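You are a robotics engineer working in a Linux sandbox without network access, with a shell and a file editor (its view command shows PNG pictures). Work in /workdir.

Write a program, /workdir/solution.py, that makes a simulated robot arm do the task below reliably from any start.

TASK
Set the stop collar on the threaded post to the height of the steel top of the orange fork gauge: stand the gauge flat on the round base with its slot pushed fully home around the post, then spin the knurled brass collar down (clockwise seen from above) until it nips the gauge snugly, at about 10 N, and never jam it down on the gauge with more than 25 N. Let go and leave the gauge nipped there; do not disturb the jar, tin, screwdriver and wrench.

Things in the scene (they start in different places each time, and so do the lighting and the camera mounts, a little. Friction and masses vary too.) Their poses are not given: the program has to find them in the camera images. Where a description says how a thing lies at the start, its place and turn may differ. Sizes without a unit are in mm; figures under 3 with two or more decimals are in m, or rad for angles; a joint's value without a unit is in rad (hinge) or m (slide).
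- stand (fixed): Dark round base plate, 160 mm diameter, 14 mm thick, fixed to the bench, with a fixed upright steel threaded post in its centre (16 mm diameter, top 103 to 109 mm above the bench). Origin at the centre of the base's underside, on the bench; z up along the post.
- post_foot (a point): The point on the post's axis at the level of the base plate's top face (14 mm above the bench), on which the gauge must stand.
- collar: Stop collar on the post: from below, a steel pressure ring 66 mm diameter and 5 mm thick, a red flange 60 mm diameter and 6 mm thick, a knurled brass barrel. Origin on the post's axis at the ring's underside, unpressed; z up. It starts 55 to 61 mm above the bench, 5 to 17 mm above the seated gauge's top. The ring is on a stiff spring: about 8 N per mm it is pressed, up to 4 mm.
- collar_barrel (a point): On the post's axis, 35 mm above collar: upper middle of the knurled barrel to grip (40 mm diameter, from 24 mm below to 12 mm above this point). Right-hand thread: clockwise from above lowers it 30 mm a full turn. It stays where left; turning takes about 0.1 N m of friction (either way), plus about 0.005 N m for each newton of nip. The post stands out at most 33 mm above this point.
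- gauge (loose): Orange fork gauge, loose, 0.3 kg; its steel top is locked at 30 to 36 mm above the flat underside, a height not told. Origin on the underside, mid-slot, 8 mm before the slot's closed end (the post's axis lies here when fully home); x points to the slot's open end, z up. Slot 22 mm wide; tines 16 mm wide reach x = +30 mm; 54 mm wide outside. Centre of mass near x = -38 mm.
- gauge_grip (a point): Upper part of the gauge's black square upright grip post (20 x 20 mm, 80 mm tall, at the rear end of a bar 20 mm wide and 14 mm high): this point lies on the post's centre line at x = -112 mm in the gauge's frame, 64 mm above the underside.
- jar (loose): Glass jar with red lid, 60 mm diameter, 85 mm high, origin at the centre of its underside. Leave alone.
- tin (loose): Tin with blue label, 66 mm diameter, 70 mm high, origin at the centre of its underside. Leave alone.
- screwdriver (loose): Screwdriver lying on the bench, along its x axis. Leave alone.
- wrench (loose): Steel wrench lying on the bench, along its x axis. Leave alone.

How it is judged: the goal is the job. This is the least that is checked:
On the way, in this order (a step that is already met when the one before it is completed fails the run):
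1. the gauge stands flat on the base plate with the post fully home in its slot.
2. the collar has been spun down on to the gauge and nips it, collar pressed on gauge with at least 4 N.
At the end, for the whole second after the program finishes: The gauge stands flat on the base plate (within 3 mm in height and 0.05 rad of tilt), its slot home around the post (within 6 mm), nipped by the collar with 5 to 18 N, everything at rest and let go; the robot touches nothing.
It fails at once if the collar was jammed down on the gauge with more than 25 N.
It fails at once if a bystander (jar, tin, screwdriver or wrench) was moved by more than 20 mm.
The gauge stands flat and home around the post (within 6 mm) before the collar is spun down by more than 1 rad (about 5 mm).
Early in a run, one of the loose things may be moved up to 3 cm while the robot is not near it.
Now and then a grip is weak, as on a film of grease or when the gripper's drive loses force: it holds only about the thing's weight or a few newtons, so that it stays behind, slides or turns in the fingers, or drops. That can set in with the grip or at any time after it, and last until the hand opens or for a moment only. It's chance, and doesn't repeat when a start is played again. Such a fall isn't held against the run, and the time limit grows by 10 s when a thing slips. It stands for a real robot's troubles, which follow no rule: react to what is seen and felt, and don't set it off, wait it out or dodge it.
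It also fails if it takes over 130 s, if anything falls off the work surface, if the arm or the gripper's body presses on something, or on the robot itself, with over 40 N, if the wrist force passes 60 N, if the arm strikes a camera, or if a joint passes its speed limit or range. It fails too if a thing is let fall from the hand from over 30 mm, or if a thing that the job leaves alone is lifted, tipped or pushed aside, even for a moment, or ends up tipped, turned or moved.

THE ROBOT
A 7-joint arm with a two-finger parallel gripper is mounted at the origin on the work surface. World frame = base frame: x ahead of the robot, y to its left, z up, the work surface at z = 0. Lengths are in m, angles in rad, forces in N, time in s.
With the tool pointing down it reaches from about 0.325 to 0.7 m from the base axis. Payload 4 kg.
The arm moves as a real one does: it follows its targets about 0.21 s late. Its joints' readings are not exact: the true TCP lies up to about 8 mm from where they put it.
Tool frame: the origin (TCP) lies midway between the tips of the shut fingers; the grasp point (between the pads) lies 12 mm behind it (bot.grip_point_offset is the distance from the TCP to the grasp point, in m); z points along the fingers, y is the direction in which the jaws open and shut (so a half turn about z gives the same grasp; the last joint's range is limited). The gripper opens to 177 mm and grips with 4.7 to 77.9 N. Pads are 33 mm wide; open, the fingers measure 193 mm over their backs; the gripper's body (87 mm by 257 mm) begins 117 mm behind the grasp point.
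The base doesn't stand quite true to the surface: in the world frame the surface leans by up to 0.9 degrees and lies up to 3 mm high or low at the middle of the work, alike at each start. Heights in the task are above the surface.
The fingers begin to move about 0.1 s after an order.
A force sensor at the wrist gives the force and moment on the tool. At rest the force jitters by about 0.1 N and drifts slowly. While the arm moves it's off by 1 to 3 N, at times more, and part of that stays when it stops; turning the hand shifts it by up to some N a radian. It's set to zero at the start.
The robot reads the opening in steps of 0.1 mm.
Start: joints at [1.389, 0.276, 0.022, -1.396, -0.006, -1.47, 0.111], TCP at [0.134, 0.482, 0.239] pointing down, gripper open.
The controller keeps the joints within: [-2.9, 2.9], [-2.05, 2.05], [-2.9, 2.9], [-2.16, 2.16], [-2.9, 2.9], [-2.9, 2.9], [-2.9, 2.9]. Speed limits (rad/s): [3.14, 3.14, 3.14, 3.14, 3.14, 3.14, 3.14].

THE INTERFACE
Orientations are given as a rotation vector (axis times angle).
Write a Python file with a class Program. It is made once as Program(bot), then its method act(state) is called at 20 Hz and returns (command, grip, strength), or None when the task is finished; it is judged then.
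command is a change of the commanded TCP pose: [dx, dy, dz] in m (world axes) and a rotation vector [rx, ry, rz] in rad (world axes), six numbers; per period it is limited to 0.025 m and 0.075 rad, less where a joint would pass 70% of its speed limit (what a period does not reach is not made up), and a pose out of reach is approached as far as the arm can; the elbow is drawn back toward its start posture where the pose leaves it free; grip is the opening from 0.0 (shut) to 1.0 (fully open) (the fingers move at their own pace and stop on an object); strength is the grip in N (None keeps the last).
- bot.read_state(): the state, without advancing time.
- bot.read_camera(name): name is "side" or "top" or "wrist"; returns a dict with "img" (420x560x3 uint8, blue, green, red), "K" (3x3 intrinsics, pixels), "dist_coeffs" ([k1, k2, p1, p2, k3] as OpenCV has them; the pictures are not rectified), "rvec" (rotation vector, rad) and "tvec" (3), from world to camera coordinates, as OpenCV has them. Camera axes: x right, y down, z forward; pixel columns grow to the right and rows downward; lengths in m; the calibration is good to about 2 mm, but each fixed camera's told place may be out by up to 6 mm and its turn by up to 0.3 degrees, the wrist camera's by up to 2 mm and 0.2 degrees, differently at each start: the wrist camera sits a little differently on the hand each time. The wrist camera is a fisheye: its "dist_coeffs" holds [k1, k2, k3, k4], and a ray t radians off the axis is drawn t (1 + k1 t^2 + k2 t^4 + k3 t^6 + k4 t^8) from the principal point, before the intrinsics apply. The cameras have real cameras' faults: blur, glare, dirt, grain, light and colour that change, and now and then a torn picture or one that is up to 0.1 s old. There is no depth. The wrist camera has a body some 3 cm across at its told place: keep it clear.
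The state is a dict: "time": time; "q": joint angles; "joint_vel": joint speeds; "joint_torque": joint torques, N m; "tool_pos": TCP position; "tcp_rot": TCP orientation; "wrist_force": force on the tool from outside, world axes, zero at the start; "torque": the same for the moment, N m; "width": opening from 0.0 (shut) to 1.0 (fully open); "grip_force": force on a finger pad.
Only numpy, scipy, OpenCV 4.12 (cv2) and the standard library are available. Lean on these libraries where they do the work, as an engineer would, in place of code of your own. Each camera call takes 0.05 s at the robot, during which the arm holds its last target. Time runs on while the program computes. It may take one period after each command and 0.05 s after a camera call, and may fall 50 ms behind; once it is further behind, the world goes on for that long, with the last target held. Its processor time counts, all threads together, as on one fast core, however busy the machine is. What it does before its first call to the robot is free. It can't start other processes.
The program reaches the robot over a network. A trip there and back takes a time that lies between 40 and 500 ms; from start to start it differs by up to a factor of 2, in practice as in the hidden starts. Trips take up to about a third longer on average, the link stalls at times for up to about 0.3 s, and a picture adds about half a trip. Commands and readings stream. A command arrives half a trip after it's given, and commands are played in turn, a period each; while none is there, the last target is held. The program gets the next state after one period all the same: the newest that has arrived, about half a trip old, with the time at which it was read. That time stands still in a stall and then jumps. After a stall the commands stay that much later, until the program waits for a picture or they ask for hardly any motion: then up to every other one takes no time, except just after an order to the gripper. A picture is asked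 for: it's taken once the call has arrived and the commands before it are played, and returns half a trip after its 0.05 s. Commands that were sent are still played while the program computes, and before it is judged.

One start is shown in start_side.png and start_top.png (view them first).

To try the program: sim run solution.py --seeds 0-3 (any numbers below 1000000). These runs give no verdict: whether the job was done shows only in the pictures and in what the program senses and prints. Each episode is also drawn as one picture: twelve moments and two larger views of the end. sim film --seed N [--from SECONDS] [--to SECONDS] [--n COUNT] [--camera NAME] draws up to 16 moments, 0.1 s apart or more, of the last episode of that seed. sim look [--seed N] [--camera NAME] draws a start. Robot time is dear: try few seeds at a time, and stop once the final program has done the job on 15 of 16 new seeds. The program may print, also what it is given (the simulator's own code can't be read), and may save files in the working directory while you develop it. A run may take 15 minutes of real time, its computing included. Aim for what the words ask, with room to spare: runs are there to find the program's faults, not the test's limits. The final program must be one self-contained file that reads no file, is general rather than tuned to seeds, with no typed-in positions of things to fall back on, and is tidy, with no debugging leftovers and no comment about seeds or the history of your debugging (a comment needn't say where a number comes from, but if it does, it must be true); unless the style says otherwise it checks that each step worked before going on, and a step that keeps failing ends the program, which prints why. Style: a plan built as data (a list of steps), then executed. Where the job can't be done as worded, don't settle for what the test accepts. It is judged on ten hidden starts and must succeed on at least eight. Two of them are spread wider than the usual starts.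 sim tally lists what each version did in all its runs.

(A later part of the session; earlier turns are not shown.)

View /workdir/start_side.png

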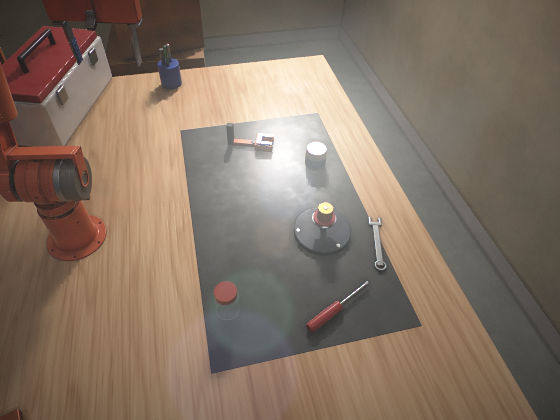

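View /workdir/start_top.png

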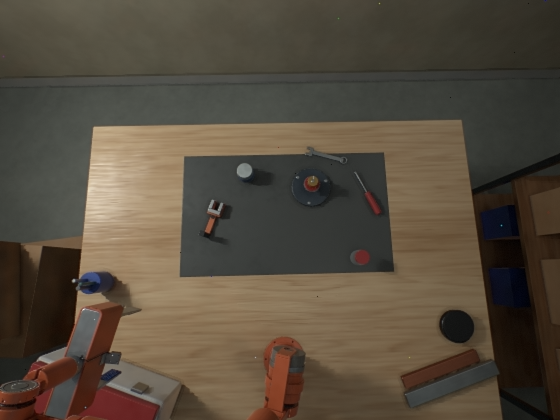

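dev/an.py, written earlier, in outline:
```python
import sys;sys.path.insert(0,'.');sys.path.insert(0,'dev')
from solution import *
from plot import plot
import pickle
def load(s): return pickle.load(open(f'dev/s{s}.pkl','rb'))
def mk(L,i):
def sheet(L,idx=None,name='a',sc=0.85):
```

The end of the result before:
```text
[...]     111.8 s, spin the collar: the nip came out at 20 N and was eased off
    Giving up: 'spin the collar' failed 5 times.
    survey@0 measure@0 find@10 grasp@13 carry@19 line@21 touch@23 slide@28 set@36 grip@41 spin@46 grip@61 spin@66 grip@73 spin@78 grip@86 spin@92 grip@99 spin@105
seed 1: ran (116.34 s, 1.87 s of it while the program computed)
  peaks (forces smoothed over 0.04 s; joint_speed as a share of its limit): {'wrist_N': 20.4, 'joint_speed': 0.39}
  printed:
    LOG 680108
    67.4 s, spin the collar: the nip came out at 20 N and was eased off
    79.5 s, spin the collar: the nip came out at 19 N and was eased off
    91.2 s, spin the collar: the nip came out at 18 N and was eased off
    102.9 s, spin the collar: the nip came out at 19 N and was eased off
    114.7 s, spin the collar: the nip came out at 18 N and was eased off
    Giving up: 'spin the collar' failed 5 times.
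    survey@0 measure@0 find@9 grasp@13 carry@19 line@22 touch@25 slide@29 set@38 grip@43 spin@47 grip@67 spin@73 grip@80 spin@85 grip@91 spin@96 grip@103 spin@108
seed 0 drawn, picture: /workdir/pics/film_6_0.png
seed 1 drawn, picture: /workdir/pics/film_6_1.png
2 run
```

```bash
cd /workdir; cat > dev/th.py <<'E'
from an import *
def series(L):
    R=L['readings'];t=np.array([r[0] for r in R]);yaw=np.array([r[3] for r in R]);W=np.array([r[4] for r in R])-np.c_[yaw*0+1,np.cos(yaw),np.sin(yaw)]@L['bias']
    rot=Rotation.from_rotvec([r[2] for r in R]);P=np.array([r[1] for r in R])
    Q=-(rot.apply(UP)*(W[:,3:]+LEAD*W[:,:3])).sum(1)
    return t,yaw,W,rot,P,Q
if __name__=='__main__':
  cols=[]
  for s in sys.argv[1:]:
    L=load(s);t,yaw,W,rot,P,Q=series(L);st=L['steps']+[('end',t[-1])];ims=[]
    for k in [i for i,x in enumerate(st) if x[0].startswith('spin')][:2]:
        m=(t>st[k][1]-0.5)&(t<st[k+1][1]+0.5);a=yaw[m][0]-yaw[m];Ft=rot[m].inv().apply(W[m,:3]);Tt=rot[m].inv().apply(W[m,3:])
        ims+=[plot(a,[Q[m]],yr=(0.03,0.23),title=f'{s} Q vs angle',h=330),plot(t[m],[Q[m]*100,*Ft.T,a*5],title='Q*100, Ftool, angle*5',h=330)]
    cols.append(np.vstack(ims))
  h=max(c.shape[0] for c in cols);cv2.imwrite('dev/a.png',np.hstack([np.pad(c,((0,h-len(c)),(0,0),(0,0))) for c in cols]))
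E
python3 dev/th.py 0 1;python3 dev/an.py 0 1 2 3 4 5 6 7 8 9 10 11 12| head -22; cp dev/a.png dev/b.png; python3 dev/th.py 0 1
```

View /workdir/dev/a.png

View /workdir/dev/b.png

```text
1 5.9 [ 0.6566 -0.0218  0.0578] d [-0.4911 -1.5833 -0.1733] 0.97 tcp [ 0.6637 -0.0262  0.1468]
2 9.8 [ 0.6576 -0.0203  0.0579] d [-0.5091  1.1159 -0.0739] 1.0 tcp [ 0.6562 -0.022   0.1456]
2 9.8 [ 0.6574 -0.0212  0.0578  0.0008  0.0005] d [-0.2429 -0.8598 -0.0777  0.7535  0.4783] 0.97 tcp [ 0.6562 -0.022   0.1456]
3 12.8 [ 0.5241  0.1507 -0.0002 -2.2282 -0.0002] d [ -0.099    0.8612  -0.0707 -29.04    -0.1596] 0.86 tcp [0.5116 0.2375 0.14  ]
3 12.8 [ 0.5359  0.166  -0.0002 -2.2289 -0.0001] d [  3.0224   0.7692  -0.0071 -29.7941  -0.0798] 0.5 tcp [0.5116 0.2375 0.14  ]
4 17.2 [ 0.5232  0.1504 -0.0016 -2.2245 -0.0001] d [-1.5335 -0.5387 -1.5073 -0.6126 -0.1273] 0.86 tcp [0.5927 0.2399 0.0459]
4 17.2 [ 0.5226  0.1502 -0.0028 -2.223   0.0001] d [-2.1446 -0.808   5.3031  0.9172  0.0608] 0.86 tcp [0.5927 0.2399 0.0459]
4 17.2 [ 0.5218  0.1498 -0.0044 -2.2209  0.0004] d [-2.9384 -1.1166 11.7002  2.9582  0.3918] 0.86 tcp [0.5927 0.2399 0.0459]
5 21.5 [ 0.6107  0.0899  0.022  -1.1748  0.0003] d [-0.559   4.3272 -0.7321  4.9981  0.2745] 0.9 tcp [0.5688 0.1908 0.0701]
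5 21.5 [ 0.6106  0.0893  0.0209 -1.1746  0.0005] d [-0.6128  3.7171  6.1456  5.107   0.5244] 0.88 tcp [0.5688 0.1908 0.0701]
5 21.5 [ 0.6105  0.0888  0.0196 -1.1732  0.0009] d [-0.6807  3.2396 12.8931  6.5212  0.9347] 0.87 tcp [0.5688 0.1908 0.0701]
6 41.1 [ 0.6565 -0.0215  0.0573] d [-0.8759 -0.3787 -0.5228] 0.93 tcp [0.5664 0.0409 0.14  ]
6 41.1 [ 0.6578 -0.0213  0.0121 -1.1802 -0.    ] d [ 1.2278 -1.9894  0.048  -6.4026 -0.0004] 0.99 tcp [0.5664 0.0409 0.14  ]
7 44.2 [ 0.6574 -0.0215  0.0578] d [ 0.0152 -0.339  -0.0042] 0.97 tcp [ 0.6574 -0.0214  0.135 ]
8 50.5 [ 0.6565 -0.0218  0.0535] d [-0.8788 -0.2516 -0.3088] 0.95 tcp [ 0.658  -0.0209  0.0759]
9 55.2 [ 0.6566 -0.021   0.0488] d [-0.7177  0.4597 -0.8044] 1.0 tcp [ 0.6584 -0.0217  0.0715]
10 57.9 [ 0.6571 -0.0208  0.0473] d [-0.2989  0.6834 -0.4223] 1.0 tcp [ 0.6585 -0.0219  0.0693]
11 63.7 [ 0.657  -0.0215  0.0476] d [-0.4142  0.0392  0.0435] 0.98 tcp [ 0.6574 -0.0213  0.1349]
12 69.2 [ 0.6564 -0.0211  0.0455] d [-0.5562  0.3867 -0.1254] 1.0 tcp [ 0.657  -0.0216  0.0686]
13 76.0 [ 0.6567 -0.0218  0.0465] d [-0.2724 -0.3737  0.7588] 0.98 tcp [ 0.6571 -0.0217  0.1352]
14 82.3 [ 0.6558 -0.0212  0.044 ] d [-0.8427  0.6269  0.2323] 0.96 tcp [ 0.6567 -0.0216  0.0666]
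15 89.4 [ 0.6564 -0.0222  0.0452] d [-0.2736 -0.3397  1.2779] 0.98 tcp [ 0.6568 -0.0221  0.1352]
```

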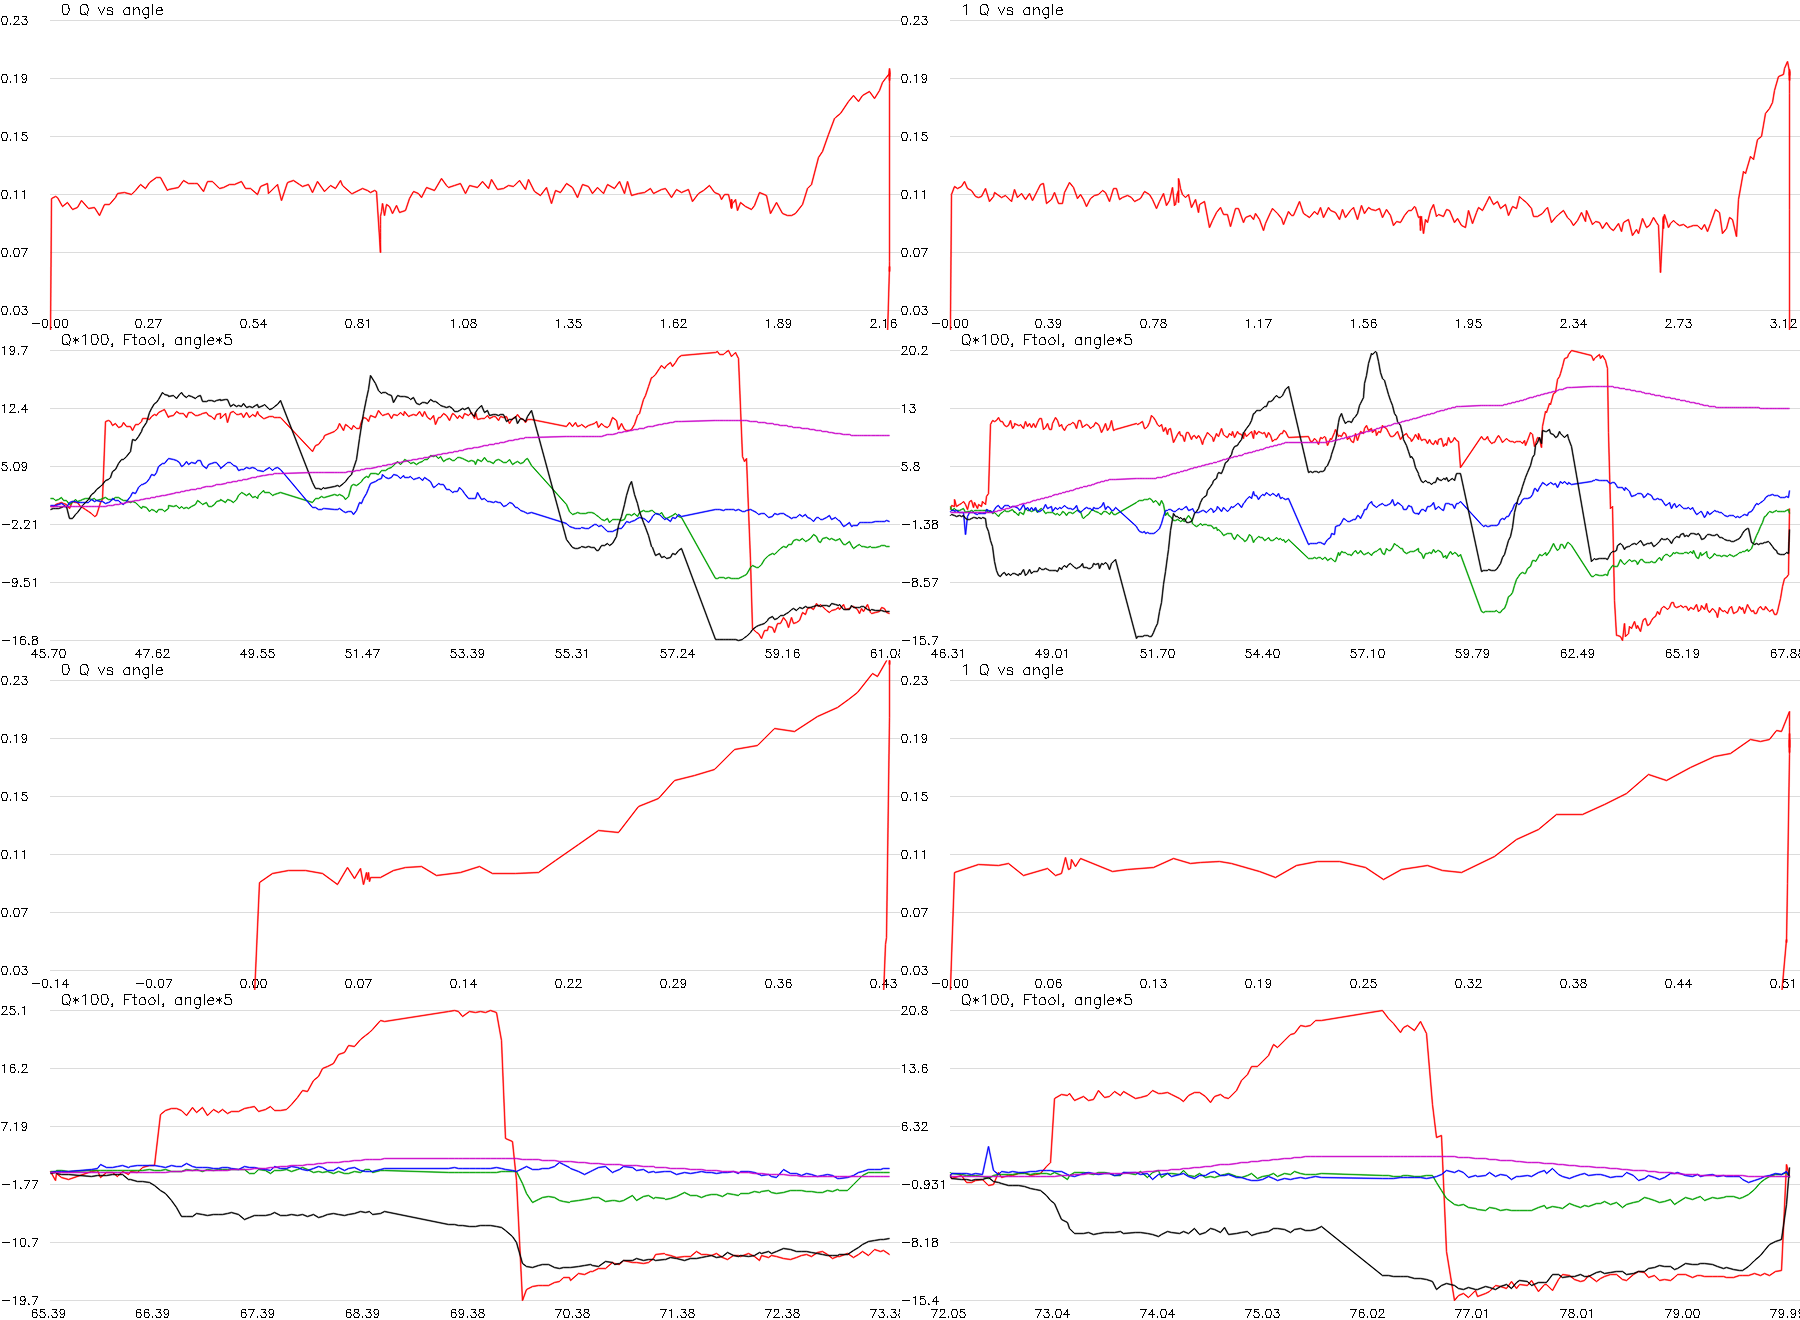

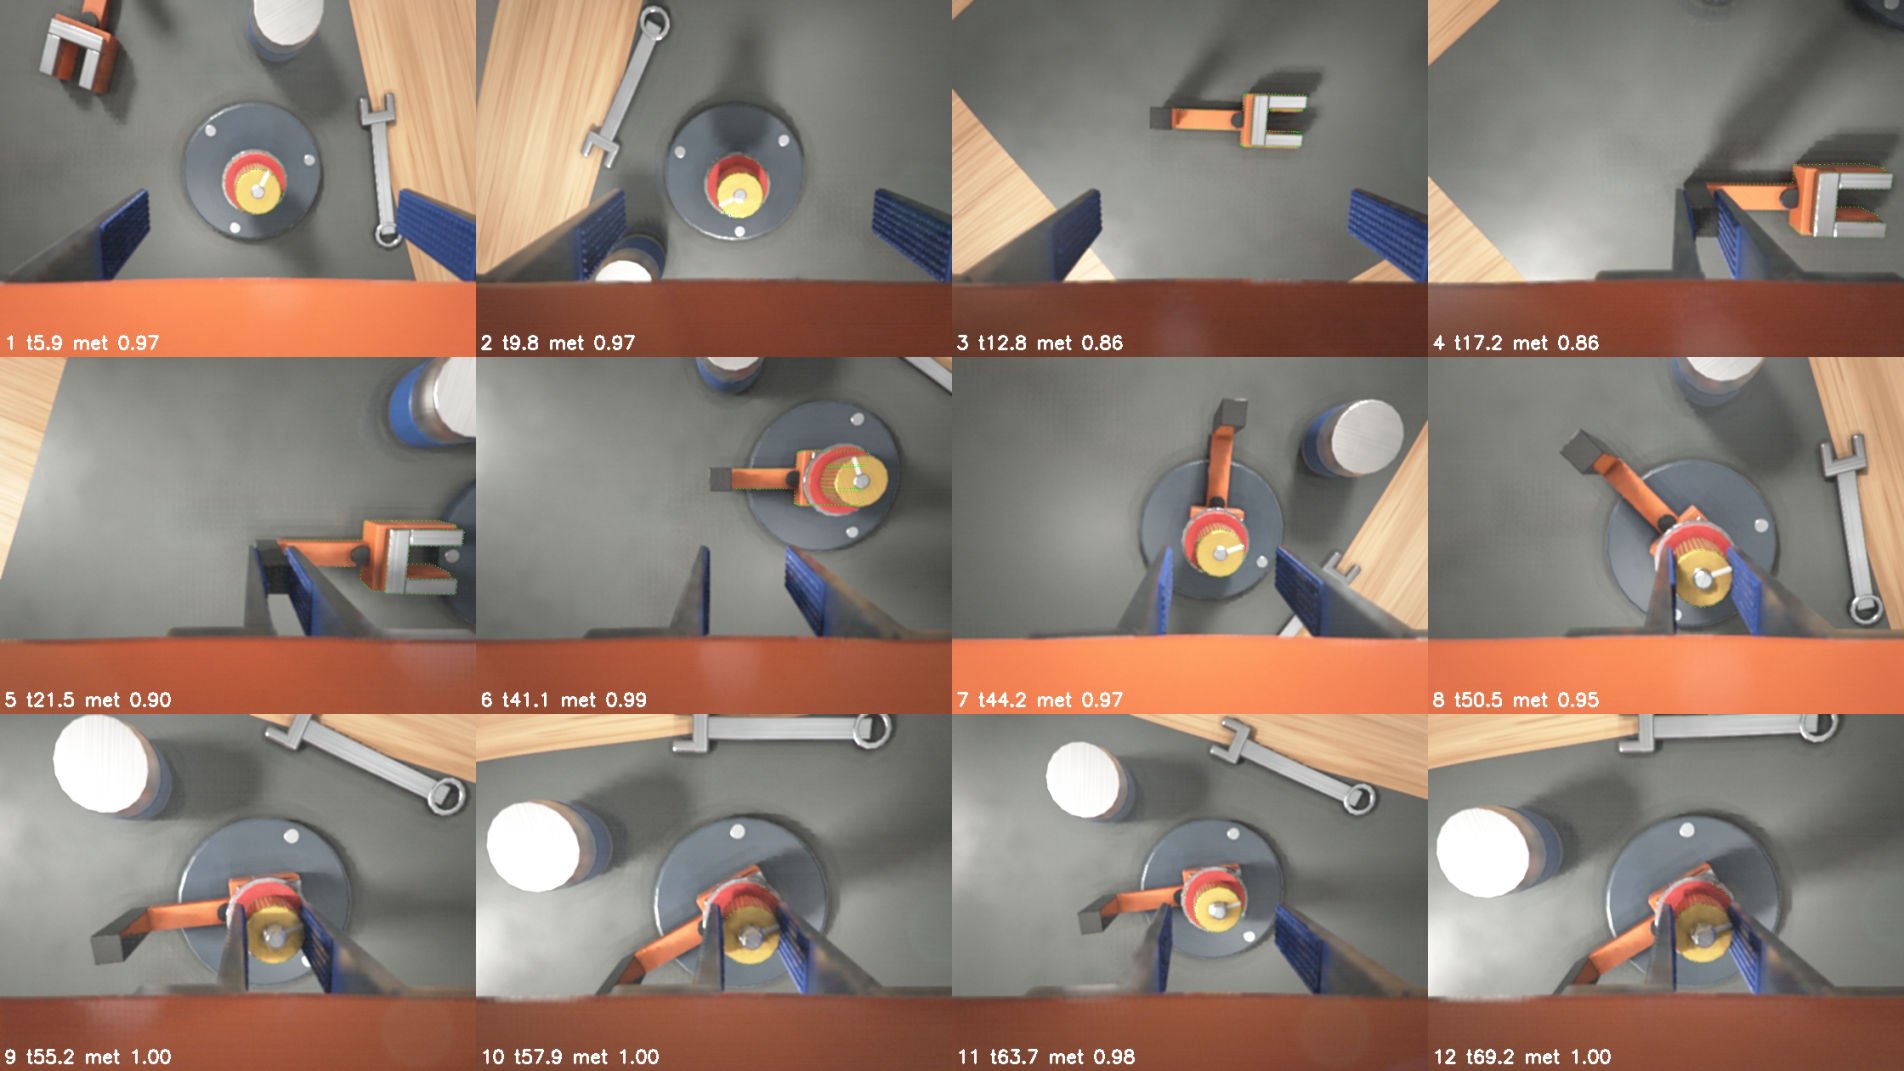

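```bash
cd /workdir; cat > dev/t7.py <<'E'
from th import *
ims=[]
for s in (0,1):
    L=load(s);t,yaw,W,rot,P,Q=series(L);st=L['steps']+[('end',t[-1])];w=-np.gradient(yaw,t);Ft=rot.inv().apply(W[:,:3]);X=[];Y=[]
    for k in [i for i,x in enumerate(st) if x[0].startswith('spin')]:
        m=(t>st[k][1])&(t<st[k+1][1]);a=yaw[m].min()-yaw;f=m&(w>0.05);r=m&(w<-0.05)&(a<-0.005)
        fr=f&(a<-0.32)
        if fr.sum()>50: X=np.c_[fr*1.,Ft,a][fr];x=np.linalg.lstsq(X,Q[fr],rcond=None)[0];print('free regress',x,(Q[fr]-X@x).std(),Q[fr].std())
        if r.sum()<10: continue
        g=np.linspace(-0.4,-0.01,40);F=np.interp(g,a[f],Q[f]);R=np.interp(g,a[r][::-1],Q[r][::-1]);h=(F+R)/2;d=(F-R)/2
        best=min(((np.linalg.lstsq(np.c_[g*0+1,np.maximum(g-c,0)],d,rcond=None)[1][0],c) for c in np.arange(-.35,-.1,.005)));c=best[1];A=np.c_[g*0+1,np.maximum(g-c,0)]
        xh=np.linalg.lstsq(A,h,rcond=None)[0];xd=np.linalg.lstsq(A,d,rcond=None)[0]
        print(s,'knee %.3f'%c,'spring N/mm %.1f'%(xh[1]/LEAD**2/1e3),'half sum',xh,'half diff',xd)
        ims.append(plot(g,[F,-R,h+0.1],w=600,h=300,yr=(0.05,0.26),title=f'{s} fwd, -rev, halfsum+.1'))
ims+=[ims[0]*0]*(-len(ims)%3);cv2.imwrite('dev/a.png',np.vstack([np.hstack(ims[i:i+3]) for i in range(0,len(ims),3)]))
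for s in (0,1):
    L=load(s);M=L['measure the stand']
    for i,g,p,m in L['fits']:
        if len(p)==3 and i>6:
            v=mk(L,i);v.correct_mount(M['mount']);print(s,i,p[2].round(4),read_mark(v,p),round(heading_of(v.hand.pose),3))
E
python3 dev/t7.py
```

View /workdir/dev/a.png

```text
free regress [ 0.1106 -0.0004  0.0015  0.0005  0.0057] 0.0036918328793120636 0.005973868262776328
0 knee -0.255 spring N/mm 6.1 half sum [-0.0129  0.1386] half diff [0.115  0.2634]
0 knee -0.245 spring N/mm 7.3 half sum [-0.0162  0.1669] half diff [0.1131 0.4001]
0 knee -0.275 spring N/mm 7.4 half sum [-0.0149  0.1695] half diff [0.1119 0.3482]
0 knee -0.255 spring N/mm 6.7 half sum [-0.014   0.1518] half diff [0.1137 0.3058]
free regress [ 0.0882  0.0003 -0.0004 -0.     -0.0067] 0.008311155130988138 0.010359105408437935
1 knee -0.240 spring N/mm 7.6 half sum [-0.0159  0.174 ] half diff [0.1028 0.3275]
1 knee -0.215 spring N/mm 7.8 half sum [-0.0137  0.1775] half diff [0.1135 0.2727]
1 knee -0.205 spring N/mm 7.1 half sum [-0.0122  0.1608] half diff [0.1145 0.2676]
1 knee -0.205 spring N/mm 5.7 half sum [-0.012   0.1295] half diff [0.1121 0.2984]
1 knee -0.210 spring N/mm 6.1 half sum [-0.0127  0.1393] half diff [0.1114 0.2765]
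0 7 0.0578 0.7853981633974483 2.029
0 8 0.0535 -0.02617993877991509 1.179
0 9 0.0488 -0.9424777960769379 0.278
0 10 0.0473 -1.3089969389957472 -0.129
0 11 0.0476 -0.9948376736367681 0.264
0 12 0.0455 -1.3613568165555772 -0.164
0 13 0.0465 -0.8639379797371931 0.412
0 14 0.044 -1.3613568165555772 -0.159
0 15 0.0452 -0.7853981633974483 0.485
0 16 0.0452 -0.8377580409572785 0.41
0 17 0.0452 -0.8377580409572785 0.41
0 18 0.0454 -0.8377580409572785 0.41
0 19 0.0452 -0.8377580409572785 0.41
0 20 0.0454 -0.8377580409572785 0.41
0 21 0.0451 -0.8377580409572785 0.41
0 22 0.0452 -0.8377580409572785 0.41
0 23 0.0451 -0.8377580409572785 0.41
0 24 0.0453 -0.8377580409572785 0.41
0 25 0.0453 -0.8377580409572785 0.41
0 26 0.0452 -0.8377580409572785 0.41
0 27 0.0453 -0.8377580409572785 0.41
0 28 0.0457 -0.8639379797371931 0.406
0 29 0.0438 -1.335176877775662 -0.121
1 7 0.0572 0.0 2.825
1 8 0.0532 -0.6806784082777888 1.977
1 9 0.0491 -1.5969762655748116 1.074
1 10 0.045 -2.4609142453120048 0.171
1 11 0.0428 -2.9321531433504737 -0.299
1 12 0.0433 -2.5918139392115793 0.232
1 13 0.0413 -2.9583330821303884 -0.276
1 14 0.0421 -2.5918139392115793 0.228
1 15 0.0405 -2.9583330821303884 -0.26
1 16 0.041 -2.644173816771409 0.205
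1 17 0.0396 -2.9583330821303884 -0.247
1 18 0.0404 -2.6179938779914944 0.237
1 19 0.039 -2.9583330821303884 -0.228
```

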